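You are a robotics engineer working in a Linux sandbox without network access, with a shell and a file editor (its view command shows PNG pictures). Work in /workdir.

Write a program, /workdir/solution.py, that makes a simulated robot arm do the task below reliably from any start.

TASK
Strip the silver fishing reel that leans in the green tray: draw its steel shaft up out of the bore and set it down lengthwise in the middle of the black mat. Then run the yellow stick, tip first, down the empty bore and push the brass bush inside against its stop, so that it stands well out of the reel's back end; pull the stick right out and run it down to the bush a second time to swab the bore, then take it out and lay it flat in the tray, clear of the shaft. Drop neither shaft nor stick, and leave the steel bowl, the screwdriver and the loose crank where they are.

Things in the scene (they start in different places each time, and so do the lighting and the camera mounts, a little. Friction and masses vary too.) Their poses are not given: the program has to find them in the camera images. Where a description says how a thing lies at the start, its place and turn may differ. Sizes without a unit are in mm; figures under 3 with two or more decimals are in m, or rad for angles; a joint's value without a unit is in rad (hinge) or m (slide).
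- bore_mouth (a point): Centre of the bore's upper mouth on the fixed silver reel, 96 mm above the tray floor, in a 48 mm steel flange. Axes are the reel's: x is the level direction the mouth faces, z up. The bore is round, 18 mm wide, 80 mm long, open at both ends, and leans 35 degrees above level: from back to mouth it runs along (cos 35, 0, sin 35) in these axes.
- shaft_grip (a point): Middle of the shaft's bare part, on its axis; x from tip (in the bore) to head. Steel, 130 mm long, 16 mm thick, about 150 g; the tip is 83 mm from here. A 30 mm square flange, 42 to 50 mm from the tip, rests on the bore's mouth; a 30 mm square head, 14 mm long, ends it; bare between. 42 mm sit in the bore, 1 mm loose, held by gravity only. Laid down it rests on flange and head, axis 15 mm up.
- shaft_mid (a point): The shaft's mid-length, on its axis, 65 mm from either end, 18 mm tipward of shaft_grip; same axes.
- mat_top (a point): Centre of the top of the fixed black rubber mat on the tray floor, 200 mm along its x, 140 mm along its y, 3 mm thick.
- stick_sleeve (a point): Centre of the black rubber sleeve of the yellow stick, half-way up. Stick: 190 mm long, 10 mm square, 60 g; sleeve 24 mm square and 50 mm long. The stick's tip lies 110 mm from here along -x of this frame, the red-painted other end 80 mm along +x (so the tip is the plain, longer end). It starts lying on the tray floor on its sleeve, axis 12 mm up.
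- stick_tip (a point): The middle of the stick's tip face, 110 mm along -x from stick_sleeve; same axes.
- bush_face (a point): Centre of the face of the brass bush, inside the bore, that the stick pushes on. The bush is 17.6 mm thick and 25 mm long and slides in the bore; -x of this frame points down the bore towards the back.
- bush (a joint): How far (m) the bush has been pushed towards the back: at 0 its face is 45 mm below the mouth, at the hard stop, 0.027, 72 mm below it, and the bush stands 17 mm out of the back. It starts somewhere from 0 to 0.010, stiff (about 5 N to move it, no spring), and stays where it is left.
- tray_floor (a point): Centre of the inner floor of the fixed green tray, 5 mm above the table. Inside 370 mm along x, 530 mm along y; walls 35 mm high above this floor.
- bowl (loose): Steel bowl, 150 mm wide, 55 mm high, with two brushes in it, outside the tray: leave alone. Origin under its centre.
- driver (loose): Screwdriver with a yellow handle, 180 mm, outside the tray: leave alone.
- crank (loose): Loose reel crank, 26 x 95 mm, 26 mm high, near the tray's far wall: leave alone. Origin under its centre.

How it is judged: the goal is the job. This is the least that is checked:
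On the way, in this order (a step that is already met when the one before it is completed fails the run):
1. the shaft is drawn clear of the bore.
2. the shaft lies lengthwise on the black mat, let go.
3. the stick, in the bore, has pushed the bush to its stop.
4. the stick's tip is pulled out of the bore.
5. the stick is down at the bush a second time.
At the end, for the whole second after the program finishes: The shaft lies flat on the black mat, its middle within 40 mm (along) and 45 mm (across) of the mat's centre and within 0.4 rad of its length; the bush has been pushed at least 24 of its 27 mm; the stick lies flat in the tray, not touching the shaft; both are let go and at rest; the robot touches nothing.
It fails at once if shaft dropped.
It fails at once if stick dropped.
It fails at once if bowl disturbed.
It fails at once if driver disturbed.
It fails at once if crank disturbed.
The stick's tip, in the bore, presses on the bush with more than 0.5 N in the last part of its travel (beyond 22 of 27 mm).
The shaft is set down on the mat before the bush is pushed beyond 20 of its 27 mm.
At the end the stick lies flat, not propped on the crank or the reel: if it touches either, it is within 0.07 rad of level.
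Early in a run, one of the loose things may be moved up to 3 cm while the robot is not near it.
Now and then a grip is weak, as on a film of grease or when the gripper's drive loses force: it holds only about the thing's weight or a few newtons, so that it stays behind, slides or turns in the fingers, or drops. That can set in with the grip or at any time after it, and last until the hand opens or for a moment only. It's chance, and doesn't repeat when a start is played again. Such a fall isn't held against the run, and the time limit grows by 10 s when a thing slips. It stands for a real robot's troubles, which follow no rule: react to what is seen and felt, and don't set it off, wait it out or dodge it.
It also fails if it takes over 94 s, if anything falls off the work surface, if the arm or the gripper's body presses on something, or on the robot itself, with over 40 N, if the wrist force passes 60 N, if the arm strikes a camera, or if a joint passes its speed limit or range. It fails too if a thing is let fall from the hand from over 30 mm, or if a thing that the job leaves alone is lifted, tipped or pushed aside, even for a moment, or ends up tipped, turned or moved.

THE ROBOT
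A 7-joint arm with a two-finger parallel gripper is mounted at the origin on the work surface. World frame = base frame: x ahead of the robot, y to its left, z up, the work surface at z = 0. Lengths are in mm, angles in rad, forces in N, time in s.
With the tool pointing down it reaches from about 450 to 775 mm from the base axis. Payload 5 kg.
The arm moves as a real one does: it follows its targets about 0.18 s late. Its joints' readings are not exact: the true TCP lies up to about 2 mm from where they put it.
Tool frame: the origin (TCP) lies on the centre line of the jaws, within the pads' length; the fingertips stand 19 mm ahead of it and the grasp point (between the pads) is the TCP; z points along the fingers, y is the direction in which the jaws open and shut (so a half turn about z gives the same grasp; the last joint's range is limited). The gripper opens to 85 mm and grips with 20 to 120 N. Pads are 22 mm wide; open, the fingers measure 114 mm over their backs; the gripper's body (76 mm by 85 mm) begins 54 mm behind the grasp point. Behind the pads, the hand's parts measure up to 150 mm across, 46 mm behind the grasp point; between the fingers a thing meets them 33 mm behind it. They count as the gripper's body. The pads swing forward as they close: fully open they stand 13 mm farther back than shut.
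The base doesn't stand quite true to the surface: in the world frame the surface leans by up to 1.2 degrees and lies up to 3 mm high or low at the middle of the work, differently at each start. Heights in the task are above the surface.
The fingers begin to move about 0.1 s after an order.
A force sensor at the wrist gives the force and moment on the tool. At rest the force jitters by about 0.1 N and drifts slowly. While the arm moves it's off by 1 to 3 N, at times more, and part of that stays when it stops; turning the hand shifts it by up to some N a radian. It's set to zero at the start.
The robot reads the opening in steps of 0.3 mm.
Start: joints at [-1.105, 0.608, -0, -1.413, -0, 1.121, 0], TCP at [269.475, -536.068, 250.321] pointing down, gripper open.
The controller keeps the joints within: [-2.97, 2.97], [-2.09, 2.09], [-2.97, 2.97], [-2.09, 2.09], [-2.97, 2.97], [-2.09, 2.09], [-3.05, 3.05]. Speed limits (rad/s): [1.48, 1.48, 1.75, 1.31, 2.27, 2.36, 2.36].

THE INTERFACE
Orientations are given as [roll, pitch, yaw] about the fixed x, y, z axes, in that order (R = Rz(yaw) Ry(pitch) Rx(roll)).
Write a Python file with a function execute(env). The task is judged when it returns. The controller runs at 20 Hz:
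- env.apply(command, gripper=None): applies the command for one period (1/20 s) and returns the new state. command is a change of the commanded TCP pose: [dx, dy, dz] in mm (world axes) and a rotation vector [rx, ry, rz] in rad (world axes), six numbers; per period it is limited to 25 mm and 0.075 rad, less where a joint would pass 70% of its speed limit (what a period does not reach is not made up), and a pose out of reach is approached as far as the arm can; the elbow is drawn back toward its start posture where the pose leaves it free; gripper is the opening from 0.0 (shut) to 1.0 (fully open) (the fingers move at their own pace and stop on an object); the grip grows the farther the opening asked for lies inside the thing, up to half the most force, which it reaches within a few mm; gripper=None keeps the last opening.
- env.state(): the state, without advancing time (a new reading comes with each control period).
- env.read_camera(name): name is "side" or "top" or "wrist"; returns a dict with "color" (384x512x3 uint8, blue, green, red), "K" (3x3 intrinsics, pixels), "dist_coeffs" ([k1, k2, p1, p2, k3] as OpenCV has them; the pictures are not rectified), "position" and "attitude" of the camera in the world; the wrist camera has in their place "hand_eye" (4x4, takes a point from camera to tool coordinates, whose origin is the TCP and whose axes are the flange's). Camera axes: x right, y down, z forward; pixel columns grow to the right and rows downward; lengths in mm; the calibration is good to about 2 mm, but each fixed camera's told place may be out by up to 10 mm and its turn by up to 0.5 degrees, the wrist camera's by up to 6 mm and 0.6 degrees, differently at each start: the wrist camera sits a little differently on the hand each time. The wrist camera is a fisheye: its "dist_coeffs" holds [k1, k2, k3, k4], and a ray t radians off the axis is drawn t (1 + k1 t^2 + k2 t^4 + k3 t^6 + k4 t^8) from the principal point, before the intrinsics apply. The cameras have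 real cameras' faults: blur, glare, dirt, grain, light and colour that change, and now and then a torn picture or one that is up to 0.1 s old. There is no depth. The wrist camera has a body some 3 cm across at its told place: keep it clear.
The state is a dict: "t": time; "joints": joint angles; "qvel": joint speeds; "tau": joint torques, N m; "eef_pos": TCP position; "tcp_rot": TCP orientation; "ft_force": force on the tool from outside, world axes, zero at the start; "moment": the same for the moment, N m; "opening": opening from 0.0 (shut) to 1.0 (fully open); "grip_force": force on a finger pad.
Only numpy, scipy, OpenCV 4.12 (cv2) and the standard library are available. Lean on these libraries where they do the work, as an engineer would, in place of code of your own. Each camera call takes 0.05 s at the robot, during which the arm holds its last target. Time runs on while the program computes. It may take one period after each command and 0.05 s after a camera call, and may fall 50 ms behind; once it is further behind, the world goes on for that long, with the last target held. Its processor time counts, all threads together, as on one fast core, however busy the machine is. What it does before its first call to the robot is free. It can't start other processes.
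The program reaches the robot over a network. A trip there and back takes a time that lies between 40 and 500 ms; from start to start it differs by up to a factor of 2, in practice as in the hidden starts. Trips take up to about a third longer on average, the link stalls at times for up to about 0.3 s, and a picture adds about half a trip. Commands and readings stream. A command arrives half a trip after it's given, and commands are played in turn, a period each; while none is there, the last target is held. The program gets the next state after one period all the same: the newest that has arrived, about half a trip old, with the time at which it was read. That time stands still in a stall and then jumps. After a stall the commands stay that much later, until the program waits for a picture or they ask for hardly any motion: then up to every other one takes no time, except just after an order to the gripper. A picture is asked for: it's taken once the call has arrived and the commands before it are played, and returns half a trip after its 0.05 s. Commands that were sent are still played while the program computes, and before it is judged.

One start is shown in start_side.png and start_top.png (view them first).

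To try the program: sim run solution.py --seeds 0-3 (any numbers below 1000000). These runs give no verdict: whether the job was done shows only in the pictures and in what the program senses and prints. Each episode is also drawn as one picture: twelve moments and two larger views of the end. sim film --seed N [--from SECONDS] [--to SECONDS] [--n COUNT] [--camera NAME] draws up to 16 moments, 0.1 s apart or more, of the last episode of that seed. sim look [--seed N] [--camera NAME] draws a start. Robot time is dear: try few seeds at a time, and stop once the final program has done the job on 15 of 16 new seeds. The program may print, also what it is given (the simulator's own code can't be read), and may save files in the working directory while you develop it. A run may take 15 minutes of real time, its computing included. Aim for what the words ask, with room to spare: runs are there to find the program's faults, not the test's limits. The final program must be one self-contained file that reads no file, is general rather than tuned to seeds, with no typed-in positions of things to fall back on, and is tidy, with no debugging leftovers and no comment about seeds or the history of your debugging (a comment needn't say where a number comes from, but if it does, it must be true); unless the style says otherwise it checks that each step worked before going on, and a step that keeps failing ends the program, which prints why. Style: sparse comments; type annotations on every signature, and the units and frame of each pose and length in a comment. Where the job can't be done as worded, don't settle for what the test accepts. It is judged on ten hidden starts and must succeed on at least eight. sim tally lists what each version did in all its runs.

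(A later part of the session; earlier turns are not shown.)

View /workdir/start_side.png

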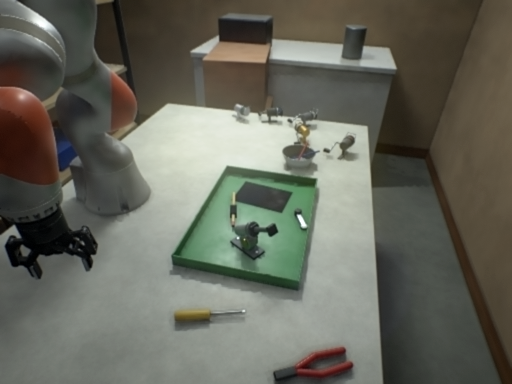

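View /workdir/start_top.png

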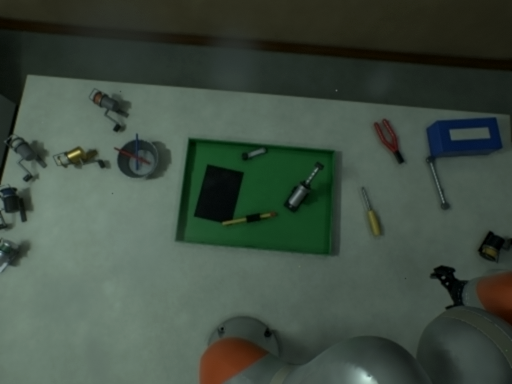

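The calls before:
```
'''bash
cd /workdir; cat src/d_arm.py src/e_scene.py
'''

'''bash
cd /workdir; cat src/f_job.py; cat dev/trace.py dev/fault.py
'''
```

```text
# ---------------------------------------------------------------- the arm

PERIOD = 0.05
JOINT_AXES = np.array([[0, 0, 1], [0, 1, 0], [0, 0, 1], [0, -1, 0], [0, 0, 1], [0, 1, 0], [0, 0, 1]], float)
LINK_LENGTHS = (360, 420, 0, 400, 0, 280.4, 0)  # mm, after each joint
JOINT_RANGES = np.array([2.97, 2.09, 2.97, 2.09, 2.97, 2.09, 3.05])
JOINT_MARGINS = np.array([0.3, 0.1, 0.3, 0.035, 0.3, 0.1, 0.25])
JOINT_SPEEDS = 0.58 * np.array([1.48, 1.48, 1.75, 1.31, 2.27, 2.36, 2.36])
POSTURE = np.array([0, 0.608, 0, -1.413, 0, 1.121, 0])
POSTURE_PULL = 0.026  # share of the way to POSTURE that the controller draws the free elbow per period
FULL_OPENING = 85.0  # mm
FINGERTIP = 19.0  # mm ahead of the TCP
ARC_RADIUS = 630.0  # mm at which a swing about the base is measured
TRAVEL_SPEED = 380.0  # mm/s
TURN_SPEED = 1.35  # rad/s
CORNER_PAUSE = 0.12  # s, which keeps a rounded corner tight
BUMP_FORCE = 15.0  # N
FORCE_NOISE = 2.5  # N
FIRM_GRIP = 30.0  # N on a pad
GIVE = 0.006  # mm per period for each N of side force
DOWN = pose(rotvec=(np.pi, 0, 0))


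def forward(joints: Array) -> tuple[Pose, Array]:
    """Tool pose and Jacobian (world axes; mm, rad)."""
    frame, axes, origins = np.eye(4), np.zeros((7, 3)), np.zeros((7, 3))
    for index, (axis, length) in enumerate(zip(JOINT_AXES, LINK_LENGTHS)):
        axes[index], origins[index] = frame[:3, :3] @ axis, frame[:3, 3]
        frame[:3, :3] = frame[:3, :3] @ cv2.Rodrigues(axis * joints[index])[0]
        frame[:3, 3] += length * frame[:3, 2]
    return frame * (-1, -1, 1, 1), np.vstack([np.cross(axes, frame[:3, 3] - origins).T, axes.T])


def follow(joints: Array, tool: Pose, pull: float) -> Array:
    """Joints after one step towards a nearby tool pose, as the controller would take it."""
    now, jacobian = forward(joints)
    drift = pull * (POSTURE - joints) * (0, 1, 1, 1, 1, 1, 0)
    return joints + drift + jacobian.T @ np.linalg.solve(jacobian @ jacobian.T + 1e-6 * np.eye(6),
                                                         difference(now, tool) - jacobian @ drift)


def separation(first: Pose, second: Pose) -> float:
    """Distance (mm) between two tool poses, a turn counting as it would 200 mm away."""
    error = difference(first, second)
    return max(norm(error[:3]), 200 * norm(error[3:]))


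def wrapped(angle: float) -> float:
    return (angle + np.pi) % (2 * np.pi) - np.pi


def bearing(tool: Pose) -> float:
    """Direction (rad) of the pose's origin from the base axis."""
    return float(np.arctan2(tool[1, 3], tool[0, 3]))


def resting_joints(tool: Pose) -> Array | None:
    """Joints in which the arm would come to rest at a tool pose, or None if it is out of reach."""
    joints = POSTURE + (bearing(tool), 0, 0, 0, 0, 0, wrapped(bearing(tool) - heading_of(tool)))
    for pull in [0.7] * 8 + [0.0] * 2:
        joints += (follow(joints, tool, pull) - joints).clip(-0.4, 0.4)
    joints[6] = wrapped(joints[6])
    return joints if norm(difference(forward(joints)[0], tool)) < 0.1 else None


def joint_room(tool: Pose) -> float:
    """Room (rad) that a tool pose leaves beyond a margin to the joint limits, a straight elbow and a straight wrist."""
    joints = resting_joints(tool)
    if joints is None:
        return -1.0
    return min(*(JOINT_RANGES - JOINT_MARGINS - np.abs(joints)), -joints[3] - 0.4, joints[5] - 0.2)


def to_coordinates(tool: Pose) -> Array:
    """Radius, arc and height about the base (mm), lean of the fingers about world x and y, twist about them (rad)."""
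    axis = np.cross((0, 0, -1), tool[:3, 2])
    lean = unit(axis) * np.arctan2(norm(axis), -tool[2, 2])
    return np.array([norm(tool[:2, 3]), ARC_RADIUS * bearing(tool), tool[2, 3], *lean[:2], heading_of(pose(rotvec=-lean) @ tool)])


def from_coordinates(values: Array) -> Pose:
    position = transform(flat_pose(0, 0, values[2], values[1] / ARC_RADIUS), (values[0], 0, 0))
    return pose(position, (*values[3:5], 0)) @ pose(rotvec=(0, 0, values[5])) @ DOWN


@functools.cache
def hand_shape(opening: float, bulky: bool = False) -> Shape:
    """The hand at an opening (mm), in the tool frame: as its camera sees it, or the bulk that has to be kept clear."""
    gap = opening / 2
    tip = FINGERTIP - 13 * (opening / FULL_OPENING) ** 2.5

    def pair(half_width: float, inner: float, outer: float, z: Span) -> list[Box]:
        return [Box((-half_width, half_width), (side * (gap + inner), side * (gap + outer)), z) for side in (-1, 1)]

    if bulky:
        return Shape([*pair(11, 0, 14.5, (tip - 38, tip)), *pair(20, 0, 33, (-54, tip - 36)),
                      *pair(20, 0, 42, (-70, -46)), Box((-20, 20), (-70, 70), (-110, -62)), Box((-38, 38), (-43, 43), (-150, -54)),
                      Box((59, 99), (-6, 34), (-144, -104)), Box((-55, 55), (-55, 55), (-190, -150))])
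    pads = pair(11, 0, 7, (tip - 38, tip - 1.2))
    return Shape([*pads, *pair(13, 1, 14.5, (tip - 42, tip)), *pair(20, -14, 40, (-80, tip - 40)),
                  Box((-33, 33), (-75, 75), (-150, -74))], pads, spacing=2, creases=False, greener_outside=0)


class Arm:
    """Streams tool poses to the robot and keeps its newest readings."""

    def __init__(self, env: Any) -> None:
        self.env = env
        self.state = env.state()
        self.target = self.tool
        self.least_opening = 0.0  # mm; less than this means that the fingers have lost what they held
        self.weakened = False  # whether the grip has been weak at any time since the fingers closed

    @property
    def tool(self) -> Pose:
        return pose(self.state["eef_pos"], Rotation.from_euler("xyz", self.state["tcp_rot"]).as_rotvec())

    @property
    def force(self) -> Array:
        return np.array(self.state["ft_force"], float)

    @property
    def opening(self) -> float:
        """Gap between the pads, mm."""
        return FULL_OPENING * self.state["opening"]

    @property
    def firm(self) -> bool:
        return self.state["grip_force"] > FIRM_GRIP

    def step(self, target: Pose | None = None, opening: float | None = None) -> None:
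        """One period towards a tool pose, with the fingers ordered to an opening (mm)."""
        target = self.target if target is None else target
        self.state = self.env.apply(difference(self.target, target), None if opening is None else opening / FULL_OPENING)
        self.target = target
        self.weakened |= not self.firm
        if self.opening < self.least_opening:
            raise StepFailed("the fingers have lost their hold")

    def settle(self, tolerance: float = 0.3) -> None:
        """Wait until the tool is within a tolerance (mm) of its target; fail if it stops well short of it."""
        for waited in range(40):
            time, tool = self.state["t"], self.tool
            if separation(tool, self.target) < tolerance:
                return
            self.step()
            if waited > 10 and self.state["t"] > time and separation(tool, self.tool) < 0.03:
                break
        if separation(self.tool, self.target) > 3:
            self.target = self.tool
            raise StepFailed("the arm stopped short of its target")

    def resting_force(self) -> Array:
        """Force on the tool (N, world axes), averaged over a short halt."""
        forces = []
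        for _ in range(3):
            self.step()
            forces.append(self.force)
        return np.mean(forces, axis=0)

    def route(self, waypoints: Sequence[Pose], speed: float) -> list[Pose]:
        """One tool pose per period through the waypoints, at up to `speed` (mm/s), with rounded corners."""
        joints = np.array(self.state["joints"], float)
        knots, times = [to_coordinates(self.target)], [0.0]
        for waypoint in waypoints:
            final = resting_joints(waypoint)
            if final is None:
                raise StepFailed(f"the arm cannot reach {waypoint[:3, 3].round()}")
            start, end = knots[-1], to_coordinates(waypoint)
            twist = start[5] + (end[1] - start[1]) / ARC_RADIUS - final[6] + joints[6]
            end[5] = twist + wrapped(end[5] - twist)
            duration = max(norm((end - start)[:3]) / speed, norm((end - start)[3:]) / TURN_SPEED, 1e-3)
            if min(duration, times[-1]) > CORNER_PAUSE:
                knots.append(start)
                times.append(times[-1] + CORNER_PAUSE)
            count = int(np.ceil(duration / 0.1))
            for knot in np.linspace(start, end, count + 1)[1:]:
                before, joints = joints, follow(joints, from_coordinates(knot), POSTURE_PULL * duration / count / PERIOD)
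                knots.append(knot)
                times.append(times[-1] + max(duration / count, *np.abs(joints - before) / JOINT_SPEEDS))
        ramp = 7 if speed > 150 else 4
        clock = np.arange(1 - ramp, times[-1] / PERIOD + ramp) * PERIOD
        tracks = [np.convolve(np.interp(clock, times, track), np.ones(ramp) / ramp, "valid") for track in np.transpose(knots)]
        return [from_coordinates(values) for values in np.transpose(tracks)[1:]]

    def move(self, *waypoints: Pose, speed: float = TRAVEL_SPEED, opening: float | None = None, tolerance: float = 0.3) -> None:
        """Pass through tool poses in free space (mm/s, mm); back off and fail if something is hit."""
        start, before = self.target, norm(self.force)
        targets = self.route(waypoints, speed)
        for index, target in enumerate(targets):
            self.step(target, None if index else opening)
            if norm(self.force) > before + BUMP_FORCE:
                for earlier in [start, *targets[:index]][:-13:-1]:
                    self.step(earlier)
                self.settle()
                raise StepFailed("the hand bumped into something")
        self.settle(tolerance)

    def give_way(self, tare: Array, rigid: Array) -> Array:
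        """Shift (mm, world) for one period that eases the force across a direction."""
        force = self.force - tare
        force -= rigid * (force @ rigid)
        return unit(force) * np.clip(GIVE * (norm(force) - FORCE_NOISE), 0, 0.2)

    def careful_step(self, target: Pose) -> None:
        """One period towards a tool pose, then wait if the link has stalled, so as not to push on blindly."""
        time = self.state["t"]
        self.step(target)
        for _ in range(12):
            if self.state["t"] == time:
                self.step()

    def recoil(self, shift: Array) -> None:
        """Shift the target (mm, world) as fast as the controller is sure to take it."""
        count = int(norm(shift) / 7) + 1
        for _ in range(count):
            self.step(displaced(self.target, shift / count))

    def feed(self, direction: Array, stages: Sequence[Span], limit: float, tare: Array, dwell: int = 0) -> bool:
        """Advance along a world direction in stages (mm, mm/s), yielding sideways, then dwell for some periods.

        True if a force of `limit` (N) beyond the tare stopped it.
        """
        counts = [max(0, int(np.ceil(distance / speed / PERIOD))) for distance, speed in stages]
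        advances = [distance / count for (distance, _), count in zip(stages, counts) for _ in range(count)]
        for advance in advances + [0.0] * dwell:
            self.careful_step(displaced(self.target, advance * direction + self.give_way(tare, direction)))
            if (tare - self.force) @ direction > limit:
                lead = difference(self.tool, self.target)[:3] @ direction
                self.recoil(-(lead + 0.2) * direction)
                return True
        return False

    def trace(self, targets: Iterable[Pose], limit: float, tare: Array) -> bool:
        """Follow tool poses, one per period. True if a force of `limit` (N) beyond the tare stopped it."""
        for target in targets:
            self.careful_step(target)
            if norm(self.force - tare) > limit:
                self.recoil(difference(self.target, self.tool)[:3])
                return True
        return False

    def close_on(self, width: float) -> bool:
        """Close on a thing of this width (mm), letting it centre the hand. True if it is held firmly."""
        tare = self.force
        for opening in [*np.arange(self.opening, width + 5, -5), *np.arange(width + 5, width - 8, -1.5)]:
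            self.step(displaced(self.target, self.give_way(tare, self.target[:3, 0])), opening)
        for waited in range(20):
            self.step(displaced(self.target, self.give_way(tare, self.target[:3, 0])))
            if waited > 4 and self.firm and -4.5 < self.opening - width < 2:
                self.least_opening, self.weakened = width - 5.5, False
                return True
        return False

    def open_to(self, opening: float) -> None:
        """Open the fingers to this gap (mm) and wait for them."""
        self.least_opening = 0.0
        self.step(opening=opening)
        for _ in range(25):
            if self.opening > opening - 2:
                return
            self.step()


# ---------------------------------------------------------------- the scene

# Prior spreads of poses, in their own axes: 3 x mm, 3 x rad.
FLOOR_SIGMA = (30, 30, 3, 0.015, 0.015, 0.1)
MOUNT_SIGMA = (4, 4, 4, 0.008, 0.008, 0.012)
PAD_SIGMA = (0.6, 0.3, 0.8, 0.02, 0.02, 0.02)
TOOL_SIGMA = (0.4, 0.4, 0.4, 0.001, 0.001, 0.001)
FLAT_SIGMA = (20, 20, 0, 0, 0, 0.2)
PROPPED_SIGMA = (20, 20, 10, 0.1, 0.15, 0.2)
SEATED_SIGMA = (0.3, 0.4, 0.4, 0.05, 0.006, 0.008)
IN_BORE_SIGMA = (8, 3, 1.5, 0.3, 0.015, 0.03)
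GRIPPED_SIGMA = (3, 1, 0.1, 0.002, 0.001, 0.004)
IN_HAND_SIGMA = (4, 0.4, 0.5, 0.004, 0.03, 0.004)
SLIPPED_SIGMA = (8, 0.4, 3, 0.1, 0.15, 0.004)

HALF_TURN = np.radians(np.arange(-90, 90, 4))
FULL_TURN = np.radians(np.arange(-180, 180, 5))
SURE = 0.72  # edge support that ends a search
PLAUSIBLE = 0.5  # edge support below which a thing counts as not found
LIKELY, ODD, RARE = 0.03, 0.1, 0.16  # edge support that a guess must have beyond that of the expected pose
SLIP = (3.0, 0.05)  # mm and rad of apparent movement in the hand that count as a slip
KEY_VIEWS = 10  # pictures that go into the map of the fixed things


def lodged(part: Part, depth: float) -> Pose:
    """Pose, in the reel frame, of a part left a depth (mm) down the bore, sagging as far as its play lets it."""
    return BORE @ pose((0, 0, -part.play), (0, 2 * part.play / depth, 0)) @ pose(-part.ends[0] - (depth, 0, 0))


class Scene:
    """Where everything is, and where the wrist camera sits, as fitted to the pictures so far."""

    def __init__(self, picture: dict[str, Any]) -> None:
        """Start from a rough layout, read from a fixed camera's picture."""
        camera = pose(picture["position"], Rotation.from_euler("xyz", picture["attitude"]).as_rotvec())
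        view = View(picture, [Link(camera, np.zeros(6))])
        self.floor = Link(find_tray(view), FLOOR_SIGMA)
        self.tray = Body(TRAY, self.floor)
        self.mat, stick, self.reel = self.rough_layout(view)
        self.loose: dict[Shape, Body] = {STICK: stick}
        self.held: Body | None = None  # its last link is its pose in the tool frame
        self.mount: Link | None = None
        self.pads = Link(pose(), PAD_SIGMA)
        self.key_views: list[View] = []
        self.matches: list[Match] = []

    @property
    def obstacles(self) -> list[Body]:
        return [self.tray, self.reel, *self.loose.values()]

    @property
    def bodies(self) -> list[Body]:
        return [self.mat, *self.obstacles] + ([self.held] if self.held else [])

    def flat(self, shape: Shape, place: Pose) -> Body:
        """A body that stands or lies level at a pose in the tray frame."""
        return Body(shape, self.floor, Link(place, FLAT_SIGMA))

    def rough_layout(self, view: View) -> tuple[Body, Body, Body]:
        """The mat, the stick and the reel."""
        plan = Plan(view, self.floor.value)
        mat = self.flat(MAT, plan.search(MAT_PATTERN, HALF_TURN, MAT_THICKNESS)[1])
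        stick = self.flat(STICK, plan.search(STICK_PATTERN, FULL_TURN, STICK.rest)[1])
        plan = Plan(view, self.floor.value, [mat, stick])
        return mat, stick, self.flat(REEL, plan.search(REEL_PATTERN, HALF_TURN, MOUTH_HEIGHT)[1])

    def register(self, picture: dict[str, Any], tool: Pose, opening: float) -> View | None:
        """Fit a wrist picture, taken at a tool pose and opening (mm), to the fixed things; None if it doesn't fit."""
        self.mount = self.mount or Link(np.array(picture["hand_eye"], float), MOUNT_SIGMA)
        link = Link(tool, TOOL_SIGMA)
        view = View(picture, [link, self.mount], Body(hand_shape(round(opening)), link, self.pads))
        if self.held:
            self.held = Body(self.held.shape, link, self.held.link)
        fixed = [self.tray, self.mat] + [view.hand] * int(opening > FULL_OPENING - 1)
        if not self.key_views:
            fit([(view, view.hand)], [self.mount, self.pads], [], (12, 6, 3))
            fit([(view, self.tray)], [self.floor], [], (14, 8, 4))
            self.mat = fixed[1] = self.flat(MAT, Plan(view, self.floor.value).search(MAT_PATTERN, HALF_TURN, MAT_THICKNESS)[1])
        mapping = len(self.key_views) < KEY_VIEWS and all(separation(tool, key.chain[0].value) > 30 for key in self.key_views)
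        links = [link] + self.map_links() * mapping
        before = [link.value for link in links]
        reel_mapped = any(match.body is self.reel for match in self.matches)
        matches = fit([(view, body) for body in fixed + [self.reel] * reel_mapped], links, self.bodies,
                      (8, 4, 2) if len(self.key_views) < 3 else (4, 2), self.matches * mapping)
        if support([view], fixed[:2], self.bodies) < PLAUSIBLE:
            for link, value in zip(links, before):
                link.value = value
            return None
        if mapping:
            self.key_views.append(view)
            self.matches = matches
        return view

    def map_links(self) -> list[Link]:
        return [self.mount, self.pads, self.floor, self.mat.link, self.reel.link, *(view.chain[0] for view in self.key_views)]

    def find_reel(self) -> None:
        """Fit the reel, with the shaft in it, to the key views."""
        plan = Plan(self.key_views[0], self.floor.value, [self.mat, self.loose[STICK]])
        guesses = [plan.search(REEL_PATTERN, HALF_TURN, MOUTH_HEIGHT)[1], self.reel.link.value]
        best = 0.0
        for shift, guess in itertools.product([(0, 0, 0), (12, 0, 0), (-12, 0, 0), (0, 9, 0), (0, -9, 0)], guesses):
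            reel = self.flat(REEL, guess @ pose(shift))
            pair = [reel, Body(SHAFT, *reel.chain, Link(lodged(SHAFT, SHAFT_DEPTH), SEATED_SIGMA))]
            fit(itertools.product(self.key_views, pair), [reel.link], [self.mat, *pair], (8, 5, 3))
            score = support(self.key_views, pair, [self.mat, *pair])
            if score > best:
                best, self.reel, self.loose[SHAFT] = score, *pair
            if best > 0.62:
                break
        if best < PLAUSIBLE:
            raise StepFailed("the reel was not recognised")
        self.matches = fit(itertools.product(self.key_views, [self.reel, self.loose[SHAFT]]),
                           [*self.map_links(), self.loose[SHAFT].link], self.bodies, (2,), self.matches)

    def find_crank(self, view: View) -> None:
        """Update the crank's place if the view shows it."""
        others = [body for body in self.bodies if body.shape not in (TRAY, CRANK)]
        plan = Plan(view, self.floor.value, others)
        allowed = plan.inside & (plan.x > 0)
        if CRANK in self.loose:
            x, y = self.loose[CRANK].link.value[:2, 3]
            allowed &= np.hypot(plan.x - x, plan.y - y) < 45
        score, place = plan.search(CRANK_PATTERN, HALF_TURN[::2], 0, allowed)
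        if score > 0.45:
            self.loose[CRANK] = self.flat(CRANK, place)

    def best_fit(self, views: Sequence[View], guesses: Iterable[tuple[float, Body]]) -> tuple[float, Body | None]:
        """Fit guesses at a part's pose, each with a handicap for being unlikely; the best one and its net support."""
        best = (-1.0, None)
        for handicap, guess in guesses:
            others = [body for body in self.bodies if body.shape is not guess.shape]
            fit([(view, guess) for view in views], [guess.link], others, (6, 3, 2))
            score = support(views, [guess], others) - handicap
            if score > best[0] and transform(inv(self.floor.value) @ guess.pose, guess.shape.ends)[:, 2].min() > 0:
                best = (score, guess)
            if best[0] > SURE - handicap / 2:
                break
        return best

    def on_mat(self, points: Array) -> Array:
        """Whether points (tray frame, mm) are over the mat."""
        return MAT.solids[0].excess(transform(inv(self.mat.link.value), points))[..., :2].max(axis=-1) < 0

    def lying(self, part: Part, place: Pose) -> Body:
        """The part lying flat, on the mat or the floor, under a pose in the tray frame."""
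        height = part.rest + MAT_THICKNESS * self.on_mat(place[:3, 3])
        return self.flat(part, flat_pose(*place[:2, 3], height, heading_of(place)))

    def plan_for(self, part: Part, view: View) -> Plan:
        return Plan(view, self.floor.value, [body for body in self.bodies if body.shape not in (TRAY, MAT, part)], self.mat)

    def resting_guesses(self, part: Part, view: View, flat_only: bool) -> Iterator[tuple[float, Body]]:
        """Where a part that isn't held may be: where it was, flat where it looks to be, in the bore, or propped up."""
        if part in self.loose:
            last = self.loose[part]
            yield ODD * (last.link.sigma[2] > 1), Body(part, *last.chain[:-1], Link(last.link.value, last.link.sigma))
        plan = self.plan_for(part, view)
        if part is STICK:
            places = [plan.search(STICK_PATTERN, FULL_TURN, part.rest, np.ones_like(plan.inside))[1]]
        else:
            place = plan.search(SHAFT_PATTERN, FULL_TURN, part.rest)[1]
            places = [place, place @ part.reversed, place @ flat_pose(0, 0, 0, np.pi)]
        for shift, place in itertools.product((0, 8, -8), places):
            yield LIKELY, self.lying(part, place @ pose((shift, 0, 0)))
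        if flat_only:
            return
        for depth in np.arange(BUSH_STOP if part is STICK else SHAFT_DEPTH, 12, -9):
            yield ODD, Body(part, *self.reel.chain, Link(lodged(part, depth), IN_BORE_SIGMA))
        eye = transform(inv(self.floor.value), view.camera[:3, 3])
        for pitch, place in itertools.product((0, 0.2, -0.2, 0.4, -0.4), places):
            raised = displaced(place, (eye - place[:3, 3]) * 60 * abs(pitch) / eye[2])
            yield RARE, Body(part, self.floor, Link(raised @ pose(rotvec=(0, pitch, 0)), PROPPED_SIGMA))

    def locate(self, part: Part, views: Sequence[View], flat_only: bool = False) -> bool:
        """Find a part that isn't held; False, and no change, if it isn't seen."""
        if part is SHAFT and not (part in self.loose and self.depth(part, self.loose[part].pose) > 0):
            plan = self.plan_for(part, views[-1])
            score, place = plan.search(GLEAM_PATTERN, FULL_TURN, 0, self.on_mat(np.dstack([plan.x, plan.y, 0 * plan.x])))
            if score > PLAUSIBLE:  # on the mat only its gleam shows, not its outline
                self.loose[part] = self.lying(part, place)
                return True
        score, body = self.best_fit(views, self.resting_guesses(part, views[-1], flat_only))
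        if score > PLAUSIBLE:
            self.loose[part] = body
        return score > PLAUSIBLE

    def take(self, part: Part, tool: Pose) -> None:
        """Note that the jaws, at this tool pose, have closed on a part and squared it up."""
        seen = inv(tool) @ self.loose.pop(part).pose
        along = unit(seen[:3, 0] * (1, 0, 1))
        across = np.array([0, -np.sign(along[0]), 0])
        grip = pose(seen[:3, 3] * (1, 0, 1))
        grip[:3, :3] = np.column_stack([along, across, np.cross(along, across)])
        self.held = Body(part, Link(tool, TOOL_SIGMA), Link(grip, GRIPPED_SIGMA))

    def held_guesses(self) -> Iterator[tuple[float, Body]]:
        """The held part as it was, then slid and turned between the pads by more and more."""
        part, tool, grip = self.held.shape, self.held.chain[0], self.held.link.value
        yield 0.0, Body(part, tool, Link(grip, IN_HAND_SIGMA))
        slips = itertools.product(range(-30, 31, 6), np.arange(-8, 9) * 0.18)
        for slide, turn in sorted(slips, key=lambda slip: abs(slip[0]) + 200 * abs(slip[1])):
            if abs(turn) < 0.2 or abs(slide) < 7:
                yield RARE, Body(part, tool, Link(grip @ pose(rotvec=(0, turn, 0)) @ pose((slide, 0, 0)), SLIPPED_SIGMA))

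    def refine_grip(self, view: View) -> None:
        """Refit the held part in the hand, but for its pitch and height, which its resting pose told better."""
        grip = self.held.link
        grip.nominal = grip.value
        fit([(view, self.held)], [grip], self.bodies, (6, 3, 2))
        if support([view], [self.held], self.bodies) < PLAUSIBLE:
            grip.value = grip.nominal

    def track_grip(self, view: View, search: bool) -> bool | None:
        """Whether the held part has slipped; None if unclear. With `search`, its new pose is found and noted."""
        if Match(view, self.held, self.bodies, 2).expected.sum() < 25:
            return None
        score, body = self.best_fit([view], itertools.islice(self.held_guesses(), None if search else 1))
        if score < (PLAUSIBLE if search else SURE):
            return None
        change = inv(self.held.link.value) @ body.link.value
        if norm(change[:3, 3]) < SLIP[0] and abs(change[0, 2]) < SLIP[1]:
            return False
        if search:
            self.held.link.value = body.link.value
        return search or None

    def depth(self, part: Part, place: Pose) -> float:
        """How far (mm) the tip of a part at this pose is down the bore; -inf if it isn't in line with it."""
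        tip = transform(inv(self.reel.pose @ BORE) @ place, part.ends[0])
        return -tip[0] if norm(tip[1:]) < 12 else -np.inf

    def clearance(self, points: Array, but: Shape | None = None) -> float:
        """Least distance (mm) of world points from the tray's walls and the things in it."""
        points = points[points[:, 2] < self.ceiling() + 20]
        return min(body.distance(points).min(initial=np.inf) for body in self.obstacles if body.shape is not but)

    def ceiling(self) -> float:
        """World height (mm) of the highest obstacle; a part that is unaccounted for may stand out of the bore."""
        if not {SHAFT, STICK} <= {body.shape for body in self.bodies}:
            return transform(self.reel.pose @ BORE, np.ptp(STICK.ends, axis=0))[2]
        return max(transform(body.pose, body.shape.skin)[:, 2].max() for body in self.obstacles[1:])

    def mat_places(self, furthest: float) -> list[Pose]:
        """Poses of the shaft lengthwise on the mat, from its middle outwards to `furthest` (mm)."""
        shifts = sorted(itertools.product(range(-30, 31, 10), range(-35, 36, 5)), key=norm)
        return [self.mat.pose @ pose((*shift, SHAFT.rest) - SHAFT.ends.mean(axis=0)) @ turned
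                for shift in shifts if norm(shift) <= furthest for turned in (pose(), SHAFT.reversed)]

    def floor_places(self, tool: Pose, twist: float) -> list[Pose]:
        """Poses of the held stick on free floor: first the roomiest and nearest to a tool pose and last joint (rad)."""
        cell = 5.0
        x, y = np.meshgrid(*(np.arange(-half, half + 1, cell) for half in TRAY_HALF), indexing="ij")
        columns = transform(self.floor.value, np.stack([np.dstack([x, y, np.full_like(x, z)]) for z in (8, 55, 100)]))
        room = np.min([body.distance(columns).min(axis=0) for body in self.obstacles], axis=0)
        room = np.minimum(room, self.mat.distance(columns[0]) + 10)
        near = inv(self.floor.value) @ tool @ self.held.link.value
        x, y, turn = (grid.ravel() for grid in np.meshgrid(x[::3, 0], y[0, ::3], FULL_TURN[::3]))
        heading = heading_of(near) + turn
        least = np.full(len(x), 28.0)
        for along, half_width in [(along, 5) for along in np.linspace(*STICK.ends[:, 0], 11)] + [(-20, 12), (0, 35), (20, 12)]:
            cells = [np.round((centre + along * ray + half) / cell).astype(int).clip(0, size - 1)
                     for centre, ray, half, size in zip((x, y), (np.cos(heading), np.sin(heading)), TRAY_HALF, room.shape)]
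            least = np.minimum(least, room[tuple(cells)] - half_width)
        world = transform(self.floor.value, np.column_stack([x, y, np.zeros(len(x))]))
        new_twist = wrapped(np.arctan2(world[:, 1], world[:, 0]) - heading_of(tool) - turn)
        cost = 6 * np.abs(new_twist - 0.8 * twist) + 0.025 * np.hypot(x - near[0, 3], y - near[1, 3]) - least
        return [self.lying(STICK, flat_pose(x[i], y[i], 0, heading[i])).pose for i in np.argsort(cost)[:300]]
```

```text
# ---------------------------------------------------------------- the job

UP = np.array([0.0, 0.0, 1.0])
TRIES = 4
HEADROOM = 30.0  # mm kept above all obstacles on the way
APPROACH = 35.0  # mm run along the fingers into and out of a grasp
STAND_OFF = 18.0  # mm between the mouth and a tip that is right out
LODGED = 33.0  # mm down the bore from which a part stays in it when let go
AMPLE = 7.0  # mm of clearance beyond which no better pose is looked for
RELEASE = 12.0  # mm by which the fingers open beyond a part's width to let it go
PUSH_FORCE = 14.0  # N, well above what moves the bush
LEANS = np.radians([20, 28, 12, 35, 4])
AIM_OFFSETS = [(0, 0), (0, 3), (0, -3), (3, 0), (-3, 0), (0, 6), (0, -6)]  # mm across and up at the mouth


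def tool_on(part: Part, camera_at_tip: bool, along: float, lean: float, roll: float = 0.0) -> Pose:
    """Tool pose in the part's frame: gripping at `along` (mm), leaning back from the tip and sideways (rad).

    With the part lying flat, the fingertips stand 3 mm off the floor.
    """
    height = FINGERTIP * np.cos(lean) + 11 * abs(np.sin(lean)) + part.width * abs(roll) + 3 - part.rest
    leaning = pose((along, 0, 0), (roll, 0, 0)) @ pose(rotvec=(0, lean, 0))
    return leaning @ flat_pose(0, 0, height / np.cos(lean), np.pi * camera_at_tip) @ DOWN


def backed(tool: Pose) -> Pose:
    """The tool pose drawn back along the fingers."""
    return tool @ pose((0, 0, -APPROACH))


def upright(place: Pose) -> Pose:
    """The pose rolled about its own x until its y is level and its z upward in its parent frame."""
    return flat_pose(*place[:3, 3], heading_of(place)) @ pose(rotvec=(0, -np.arcsin(place[2, 0]), 0))


def roomiest(options: Iterable[Option], room: Callable[[Option], float], what: str) -> Option:
    """The first option with ample room (mm), or else the one with the most."""
    most, choice = 0.0, None
    for option in options:
        found = room(option)
        if found > most + 1:
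            most, choice = found, option
        if most >= AMPLE:
            break
    if choice is None:
        raise StepFailed(f"there is no room to {what}")
    return choice


class Job:
    """The steps of the job. Each checks its outcome and can be started over from wherever it failed."""

    def __init__(self, env: Any) -> None:
        self.env = env
        self.arm = Arm(env)
        self.scene: Scene | None = None
        self.view: View | None = None  # the newest wrist view
        self.fixed_cameras = itertools.cycle(["top", "top", "side"])
        self.free_opening = FULL_OPENING  # mm that the fingers had room for at the last grasp
        self.first_grip = pose()  # pose of the held part in the tool frame when it was gripped
        self.tool_error = np.zeros(3)  # mm, world: where the camera puts the stick's tip, less where the joints do
        self.tare = np.zeros(3)  # N, world: the force read with the held part touching nothing

    def run(self) -> None:
        self.attempt("finding the things", self.survey)
        self.attempt("clearing the mat", self.clear_mat)
        self.attempt("moving the shaft to the mat", self.stow_shaft)
        self.attempt("pushing the bush", lambda: self.run_down(BUSH_FIRST))
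        self.attempt("pulling the stick out", lambda: self.take_out(STICK))
        self.attempt("swabbing the bore", lambda: self.run_down(BUSH_STOP - 6))
        self.attempt("putting the stick away", self.stow_stick)

    def attempt(self, name: str, step: Callable[[], None]) -> None:
        for _ in range(TRIES):
            try:
                if self.arm.opening < self.arm.least_opening:
                    self.let_go(self.free_opening)
                return step()
            except StepFailed as failure:
                print(f"{self.arm.state['t']:.1f} s, {name}: {failure}")
        raise StepFailed(f"{name} failed {TRIES} times")

    # ---- looking

    def look(self) -> View:
        for _ in range(TRIES):
            picture = self.env.read_camera("wrist")
            self.arm.state = self.env.state()
            view = self.scene.register(picture, self.arm.tool, self.arm.opening)
            if view:
                self.view = view
                return view
        raise StepFailed("the wrist camera's pictures don't show the tray where it should be")

    def overview(self, across: float = 0.0) -> Pose:
        """Tool pose from which the camera sees the whole tray, shifted along the tray's y (mm)."""
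        return self.scene.floor.value @ flat_pose(-60, across, 260, 0) @ DOWN

    def survey(self) -> None:
        """Map the tray from a fixed camera and two wrist views, which also calibrate the wrist camera."""
        scene = self.scene = self.scene or Scene(self.env.read_camera(next(self.fixed_cameras)))
        scene.key_views, scene.matches = [], []
        self.arm.move(self.overview())
        above = self.look()
        side = 1 if scene.reel.link.value[1, 3] > 0 else -1
        self.arm.move(scene.reel.pose @ flat_pose(20, 25 * side, 120, 1.2 * side) @ pose(rotvec=(0, 0.4, 0)) @ DOWN)
        self.look()
        scene.find_reel()
        scene.locate(STICK, [above], flat_only=True)
        scene.find_crank(above)

    def seek(self, part: Part) -> View:
        """Search the tray for a part whose place is unknown."""
        for across in (0, 130, -130):
            self.travel(self.overview(across))
            if self.scene.locate(part, [self.look()]):
                return self.view
        raise StepFailed(f"the {part.name} is nowhere to be seen")

    def confirm(self, part: Part, earlier: Sequence[View] = ()) -> None:
        """Look at a part that isn't held, and update its pose."""
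        if not any(self.scene.locate(part, [*views, self.look()]) for views in (earlier, ())):
            del self.scene.loose[part]
            raise StepFailed(f"the {part.name} is not where it should be")

    @property
    def grip(self) -> Pose:
        """Pose of the held part in the tool frame."""
        return self.scene.held.link.value

    def has_slipped(self) -> bool:
        """Look whether the held part has moved in the hand, and note where it is now."""
        slipped = self.scene.track_grip(self.look(), search=False)
        return bool(self.scene.track_grip(self.look(), search=True) if slipped is None else slipped)

    # ---- moving

    def bulk(self, opening: float) -> Array:
        """Points (mm, tool frame) on the hand at an opening (mm) and on what it holds."""
        hand = hand_shape(opening, bulky=True).skin
        return np.vstack([hand, transform(self.grip, self.scene.held.shape.skin)]) if self.scene.held else hand

    def above(self, tool: Pose) -> Pose:
        """The tool pose raised until the hand and what it holds pass over everything."""
        lowest = transform(tool, self.bulk(0))[:, 2].min()
        return displaced(tool, UP * max(0, self.scene.ceiling() + HEADROOM - lowest))

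    def travel(self, *goals: Pose, opening: float | None = None) -> None:
        """Go up, over and down to a tool pose, and on through any further ones, with the fingers at an opening (mm)."""
        self.arm.move(self.above(self.arm.target), self.above(goals[0]), *goals, opening=opening)

    def room(self, tool: Pose, points: Array, part: Part) -> float:
        """Clearance (mm) of tool-frame points from all but the part, at a tool pose and above; -1 if out of reach."""
        points = transform(tool, points)
        least = self.scene.clearance(points, part)
        if least < 0 or min(joint_room(tool), joint_room(self.above(backed(tool)))) < 0:
            return -1.0
        back = -APPROACH * tool[:3, 2]
        shifts = [back / 2, back, back + 30 * UP, back + 65 * UP, 20 * UP, 50 * UP, 85 * UP]
        return min(least, self.scene.clearance(np.vstack([points + shift for shift in shifts]), part))

    # ---- gripping and laying down

    def choose_grasp(self, part: Part) -> tuple[Pose, float]:
        """Tool pose and opening (mm) for a grasp that is clear of everything and, if it can be, suits the bore."""
        floor = self.scene.floor.value
        place = floor @ upright(inv(floor) @ self.scene.loose[part].pose)
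        in_bore = self.scene.depth(part, place) > 0
        sides = (True, False) if part is STICK and not in_bore else (False, True)
        alongs = part.holds[::-1] if part is SHAFT and not in_bore else part.holds

        def choose(leans: Vector, rolls: Vector, for_bore: bool) -> tuple[Pose, float]:
            def room(option: tuple[Pose, float]) -> float:
                least = self.room(place @ option[0], self.bulk(option[1]), part)
                return -1.0 if least > 0 and for_bore and not self.suits_bore(inv(option[0])) else least

            options = ((tool_on(part, side, along, lean, roll), part.width + spare) for roll, side, along, lean, spare
                       in itertools.product(rolls, sides, alongs, leans, (RELEASE + 10, RELEASE)))
            hold, opening = roomiest(options, room, f"grip the {part.name}")
            return place @ hold, opening

        try:
            return choose(LEANS, [0], for_bore=part is STICK)
        except StepFailed:
            return choose(np.radians([0, 12, -12, 24, -24, 35, -35]), np.radians([0, 6, -6]), for_bore=False)

    def pick(self, part: Part) -> None:
        """Grip a part wherever it is, unless it is already held."""
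        scene, arm = self.scene, self.arm
        if scene.held:
            return
        earlier = [] if part in scene.loose else [self.seek(part)]
        tool, opening = self.choose_grasp(part)
        self.travel(self.above(backed(tool)), opening=opening)
        self.confirm(part, earlier)
        scene.find_crank(self.view)
        tool, self.free_opening = self.choose_grasp(part)
        self.travel(backed(tool), opening=self.free_opening)
        if arm.feed(tool[:3, 2], [(APPROACH - 10, 50), (10, 20)], 6, arm.force, dwell=6):
            self.let_go(self.free_opening)
            raise StepFailed(f"the fingers met something on the way to the {part.name}")
        self.tare = arm.force
        self.clasp(part, tool)
        if part is STICK and self.held_depth() > 0:
            arm.move(self.bore_tool(self.grip, self.held_depth() - 2, self.held_roll()), speed=30)
            self.tare = arm.resting_force()

    def clasp(self, part: Part, tool: Pose) -> None:
        """Close on the part that is between the fingers at this tool pose, a second time if the grip is weak."""
        scene, arm, resting = self.scene, self.arm, self.scene.loose[part]
        for _ in range(2):
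            if arm.close_on(part.width):
                scene.take(part, tool)
                self.first_grip = self.grip
                scene.refine_grip(self.look())
                if arm.firm:
                    return
                scene.held, scene.loose[part] = None, resting
            print(f"bad grip on the {part.name}: {arm.opening:.1f} mm, {arm.state['grip_force']:.0f} N")
            arm.open_to(self.free_opening)
        self.let_go(self.free_opening)
        raise StepFailed(f"no firm grip on the {part.name}")

    def let_go(self, opening: float) -> None:
        """Open the fingers to this gap (mm) and draw them back and up."""
        self.scene.held = None
        self.arm.open_to(opening)
        self.arm.move(backed(self.arm.target), self.above(backed(self.arm.target)))

    def plan_landing(self, places: Sequence[Pose]) -> tuple[Pose, list[Pose]]:
        """The first of some poses for the held part that has room, and the tool poses from touch-down to lying there.

        A part that has turned in the fingers lands on its lower end and is swung level about it.
        """
        part = self.scene.held.shape
        turn = difference(pose(), inv(self.first_grip) @ self.grip)[4]
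        pivot = transform(inv(self.grip), (0, 0, FINGERTIP / 2)) * (1, 0, 0)
        level = self.grip @ pose(pivot, (0, -turn, 0)) @ pose(-pivot)
        points = np.vstack([hand_shape(part.width + RELEASE, bulky=True).skin, transform(level, part.skin)])

        def room(place: Pose) -> float:
            least = self.room(place @ inv(level), points, part)
            usual = (place @ tool_on(part, side, part.holds[0], LEANS[0]) for side in (False, True))
            return -1.0 if least > 0 and part is STICK and all(joint_room(tool) < 0 for tool in usual) else least

        place = roomiest(places, room, f"lay the {part.name} down")
        lever = (part.ends[int(turn > 0)] - pivot)[0]
        return place, [displaced(place @ inv(level), lever * place[:3, :3] @ (1 - np.cos(angle), 0, np.sin(angle)))
                       for angle in np.linspace(0, turn, int(abs(turn) / 0.025) + 1)[::-1]]

    def lay(self, places: Sequence[Pose]) -> None:
        """Set the held part down at the first of some poses that has room, let go, and see where it lies."""
        scene, arm, part = self.scene, self.arm, self.scene.held.shape
        place, swing = self.plan_landing(places)
        self.travel(self.above(swing[0]))
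        self.has_slipped()
        if part is SHAFT:
            scene.locate(STICK, [self.view], flat_only=True)
        scene.find_crank(self.view)
        place, swing = self.plan_landing([place, *places])
        unsure = arm.weakened or separation(self.first_grip, self.grip) > 5
        stages = [(6, 30), (14, 6)] if unsure else [(6, 30), (3.5, 7)]
        self.travel(displaced(swing[0], UP * (sum(distance for distance, _ in stages) + 2.5)))
        tare = arm.force
        landed = arm.feed(-UP, stages, 4, tare)
        if len(swing) > 2:
            landed = arm.trace([displaced(tool, 2.5 * UP) for tool in swing], 20, tare)
        if not landed and not arm.feed(-UP, [(6, 2.5)], 3, tare, dwell=6):
            print(f"no touch-down was felt under the {part.name}")
        scene.loose[part] = scene.lying(part, inv(scene.floor.value) @ place)
        self.let_go(part.width + RELEASE)
        self.confirm(part)

    # ---- working in the bore

    @property
    def outward(self) -> Array:
        """World direction up the bore."""
        return (self.scene.reel.pose @ BORE)[:3, 0]

    def held_depth(self) -> float:
        """How far (mm) the held part's tip is down the bore when the tool is at its target."""
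        return self.scene.depth(self.scene.held.shape, displaced(self.arm.target @ self.grip, self.tool_error))

    def held_roll(self) -> float:
        """Roll (rad) about the bore of the held stick, which is in line with it."""
        place = inv(self.scene.reel.pose @ BORE) @ self.arm.target @ self.grip
        return float(np.arctan2(place[2, 1], place[1, 1]))

    def bore_tool(self, grip: Pose, depth: float, roll: float) -> Pose:
        """Tool pose that has the stick, held at `grip` (tool frame), at a depth (mm) and roll (rad) in the bore."""
        stick = self.scene.reel.pose @ BORE @ pose(-STICK.ends[0] - (depth, 0, 0), (roll, 0, 0))
        return displaced(stick @ inv(grip), -self.tool_error)

    def bore_rolls(self, grip: Pose) -> Iterator[float]:
        """The rolls (rad) about the bore, least first, at which the arm can run the stick, so held, down it."""
        for roll in np.radians([0, 10, -10, 20, -20, 30, -30]):
            if all(joint_room(self.bore_tool(grip, depth, roll)) > 0 for depth in (BUSH_STOP + 5, -2 * STAND_OFF)):
                yield roll

    def suits_bore(self, grip: Pose) -> bool:
        return next(self.bore_rolls(grip), None) is not None

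    def leave_in_bore(self, why: str) -> None:
        """Give up a bad grip on a part that is lodged in the bore, and fail the step so that it is gripped anew."""
        part, reel = self.scene.held.shape, self.scene.reel
        self.scene.loose[part] = Body(part, *reel.chain, Link(lodged(part, self.held_depth()), IN_BORE_SIGMA))
        self.let_go(self.free_opening)
        raise StepFailed(why)

    def take_out(self, part: Part) -> None:
        """Get hold of a part and, if it is in the bore, draw it right out."""
        arm = self.arm
        self.pick(part)
        depth = self.held_depth()
        if depth > LODGED:  # a short trial pull, after which a bad grip can still be given up
            stuck = arm.feed(unit(self.outward + (arm.target @ self.grip)[:3, 0]), [(10, 40)], 15, self.tare)
            arm.settle(1.0)
            if self.has_slipped() or stuck or not arm.firm:
                arm.feed(-self.outward, [(depth - 2 - self.held_depth(), 12)], 6, self.tare)
                self.leave_in_bore(f"the {part.name} does not come firmly with the hand")
        for _ in range(TRIES):
            if self.held_depth() < -STAND_OFF / 2:
                return
            if arm.feed(self.outward, [(self.held_depth() + STAND_OFF, 60)], 15, self.tare):
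                raise StepFailed(f"the {part.name} is stuck in the bore")
            arm.settle(0.6)
            self.has_slipped()
        raise StepFailed(f"the {part.name} keeps sliding in the fingers")

    def require_good_grip(self) -> None:
        """Lay the stick down to grip it anew if it is held weakly or awkwardly, or has moved far in the fingers."""
        shift, turn = map(norm, difference(self.first_grip, self.grip).reshape(2, 3))
        if not self.arm.firm or shift > 7 or turn > 0.12 or not self.suits_bore(self.grip):
            self.stow_stick()
            raise StepFailed("the stick was held badly and has been laid down")

    def enter(self) -> None:
        """Bring the stick to the mouth and ease its tip in, trying beside the spot if it lands on the flange."""
        scene, arm = self.scene, self.arm
        self.require_good_grip()
        if self.held_depth() < -2 * STAND_OFF:
            roll = min(self.bore_rolls(self.grip), key=lambda roll: 6 * abs(roll) + abs(
                resting_joints(self.bore_tool(self.grip, 0, roll))[6] - arm.state["joints"][6]))
            self.travel(self.bore_tool(self.grip, -2 * STAND_OFF, roll), self.bore_tool(self.grip, -STAND_OFF, roll))
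            self.has_slipped()
            self.require_good_grip()
            scene.refine_grip(self.view)
        roll, grip, tool = self.held_roll(), self.grip, self.view.chain[0]
        self.tool_error = transform((tool.value - tool.nominal) @ grip, STICK.ends[0])
        for across, up in AIM_OFFSETS:
            scene.held.link.value = grip @ pose(rotvec=np.array([0, up, -across]) / STICK.ends[0, 0])
            arm.move(self.bore_tool(self.grip, -4, roll), speed=80, tolerance=0.6)
            self.tare = arm.resting_force()
            if not arm.feed(-self.outward, [(8, 8)], 4, self.tare, dwell=4):
                return
            arm.feed(self.outward, [(5, 40)], 20, self.tare)
        scene.held.link.value = grip
        self.stow_stick()
        raise StepFailed("the stick's tip did not find the bore, and it has been laid down")

    def run_down(self, clear: float) -> None:
        """Run the stick down the bore, known to be clear to a depth (mm), until the bush stands against its stop."""
        arm = self.arm
        self.pick(STICK)
        if self.held_depth() < 3:
            self.enter()
        depths = np.maximum.accumulate([self.held_depth(), clear - 3, BUSH_STOP - 2.5, BUSH_STOP + 6])
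        stopped = arm.feed(-self.outward, list(zip(np.diff(depths), (40, 18, 5))), PUSH_FORCE, self.tare, dwell=6)
        arm.settle(0.6)
        slipped = self.has_slipped()
        depth = self.held_depth()
        if (slipped or not arm.firm) and depth > LODGED:
            self.leave_in_bore("the grip on the stick gave way")
        if not stopped or depth < BUSH_STOP - 2:
            self.take_out(STICK)
            raise StepFailed(f"the bush's stop was not felt; the tip got {depth:.0f} mm down the bore")

    # ---- putting things down

    def clear_mat(self) -> None:
        """Move the stick aside if it reaches over the middle of the mat."""
        hand = transform(tool_on(SHAFT, False, SHAFT.holds[0], LEANS[0]), hand_shape(SHAFT.width + RELEASE, bulky=True).skin)
        points, stick = np.vstack([SHAFT.skin, hand]), self.scene.loose.get(STICK)
        if not stick or all(stick.distance(transform(place, points)).min() < 9 for place in self.scene.mat_places(16)):
            self.stow_stick()

    def stow_shaft(self) -> None:
        self.take_out(SHAFT)
        self.lay(self.scene.mat_places(36))
        place = inv(self.scene.mat.pose) @ self.scene.loose[SHAFT].pose
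        middle = transform(place, SHAFT.ends.mean(axis=0))
        if np.any(np.abs(middle - (0, 0, SHAFT.rest)) > (36, 40, 5)) or abs(place[0, 0]) < np.cos(0.2):
            raise StepFailed("the shaft does not lie lengthwise in the middle of the mat")

    def stow_stick(self) -> None:
        self.take_out(STICK)
        self.lay(self.scene.floor_places(self.arm.target, self.arm.state["joints"][6]))
        ends = transform(inv(self.scene.floor.value) @ self.scene.loose[STICK].pose, STICK.ends)
        if np.any(np.abs(ends - (0, 0, STICK.rest)) > (*TRAY_HALF, 7)):
            raise StepFailed("the stick does not lie flat in the tray")


def execute(env: Any) -> None:
    cv2.setNumThreads(1)
    try:
        Job(env).run()
    except StepFailed as failure:
        print(f"giving up: {failure}")
    else:
        print("job done")

_execute=execute
def _wrap(cls,name,fmt):
    f=getattr(cls,name)
    def g(self,*a,**k):
        t0=_ENV.state()['t'];c0=_time.process_time();n0=len(_ENV.log)
        r=f(self,*a,**k)
        m=fmt(self,a,r,n0)
        if m is not None: print(f"{t0:5.1f}-{_ENV.state()['t']:5.1f} cpu{_time.process_time()-c0:4.2f} {name}: {m}")
        return r
    setattr(cls,name,g)
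_D=np.array([1,1,1,57.3,57.3,57.3])
def _dev(l): return difference(pose(),inv(l.nominal)@l.value)*_D
def _feed(s,a,r,n0):
    F=np.array([x[2]['ft_force'] for x in _ENV.log[n0:]]).reshape(-1,3)-a[3]
    if not len(F): return None
    ax=F@a[0]
    if not r and norm(F,axis=1).max()<3: return None
    return f"{np.ravel(a[1])} stop={r} axial {(-ax).max():.1f} side {norm(F-np.outer(ax,a[0]),axis=1).max():.1f}"
def _bf(s,a,r,n0):
    if r[1] is None: return 'none'
    _ENV.extra.append((len(_ENV.pics)-1-(len(_ENV.pics)==3),a[0][-1].camera,[(b.shape is STICK and 'STICK' or b.shape is SHAFT and 'SHAFT' or b.shape is REEL and 'REEL' or b.shape is CRANK and 'CRANK' or b.shape is MAT and 'MAT' or 'TRAY',b.pose) for b in [r[1]]+[b for b in s.bodies if b.shape is not r[1].shape]],r[0]))
    return f"{r[1].shape.name} sup {r[0]:.2f} sig {r[1].link.sigma[0]:.1f}/{r[1].link.sigma[2]:.1f} dev {_dev(r[1].link)}"
_wrap(Arm,'feed',_feed)
_wrap(Arm,'close_on',lambda s,a,r,n0:f"{s.opening:.1f} {s.state['grip_force']:.0f}N F {s.force-_ENV.log[n0][2]['ft_force']} err {difference(s.tool,s.target)[:3]}")
_wrap(Scene,'best_fit',_bf)
_wrap(Scene,'register',lambda s,a,r,n0:None if r else 'REJECTED')
_wrap(Scene,'find_reel',lambda s,a,r,n0:f"{s.reel.pose[:3,3]} {heading_of(s.reel.pose):.2f} sup {support(s.key_views,[s.reel,s.loose[SHAFT]],s.bodies):.2f} mount {_dev(s.mount)}")
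_wrap(Job,'has_slipped',lambda s,a,r,n0:f"{r} tip in bore {transform(inv(s.scene.reel.pose@BORE)@s.scene.held.pose,s.scene.held.shape.ends[0])} tool dev {_dev(s.scene.held.chain[0])[:3]}")
_wrap(Job,'choose_grasp',lambda s,a,r,n0:f"{to_coordinates(r[0])} open {r[1]} room {s.room(r[0],s.bulk(r[1]),a[0]):.0f} cam@tip {(r[0][:3,0]@s.scene.loose[a[0]].pose[:3,0])<0}")
def execute(env):
    global _ENV
    _ENV=Rec(env)
    try: _execute(_ENV)
    finally: _ENV.save()
_save=Rec.save
def _save2(s):
    w=[x[2] for x in s.log];g=None;out=[];n=0
    for c,gg,r in s.log:
        if gg is not None: g=gg*85;n=0
        n+=1
        if g is not None and g<20 and n>8 and r['grip_force']<40: out.append((r['t'],r['grip_force'],r['opening']*85))
    if out: print('WEAK',np.array(out)[[0,len(out)//2,-1]].ravel())
    _save(s)
Rec.save=_save2

# FAULTS: list of (method, nth call, periods later, opening mm, periods)
_armed=[]
def _hook(name,nth,later,opening,dur):
    f=getattr(Job,name);n=[0]
    def g(self,*a,**k):
        n[0]+=1
        if n[0]==nth: _armed.append([later,opening,dur])
        return f(self,*a,**k)
    setattr(Job,name,g)
_apply=Rec.apply
def _apply2(s,c,gripper=None):
    if gripper is not None: s.g=gripper
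    for a in _armed:
        a[0]-=1
        if a[0]==0: print('INJECT',s.state()['t'],s.state()['eef_pos'])
        if -a[2]<a[0]<=0 and s.g*85<20: gripper=a[1]/85
        elif -a[2]<=a[0]<=0: gripper=s.g;a[0]=-9999
    return _apply(s,c,gripper)
Rec.apply=_apply2
```

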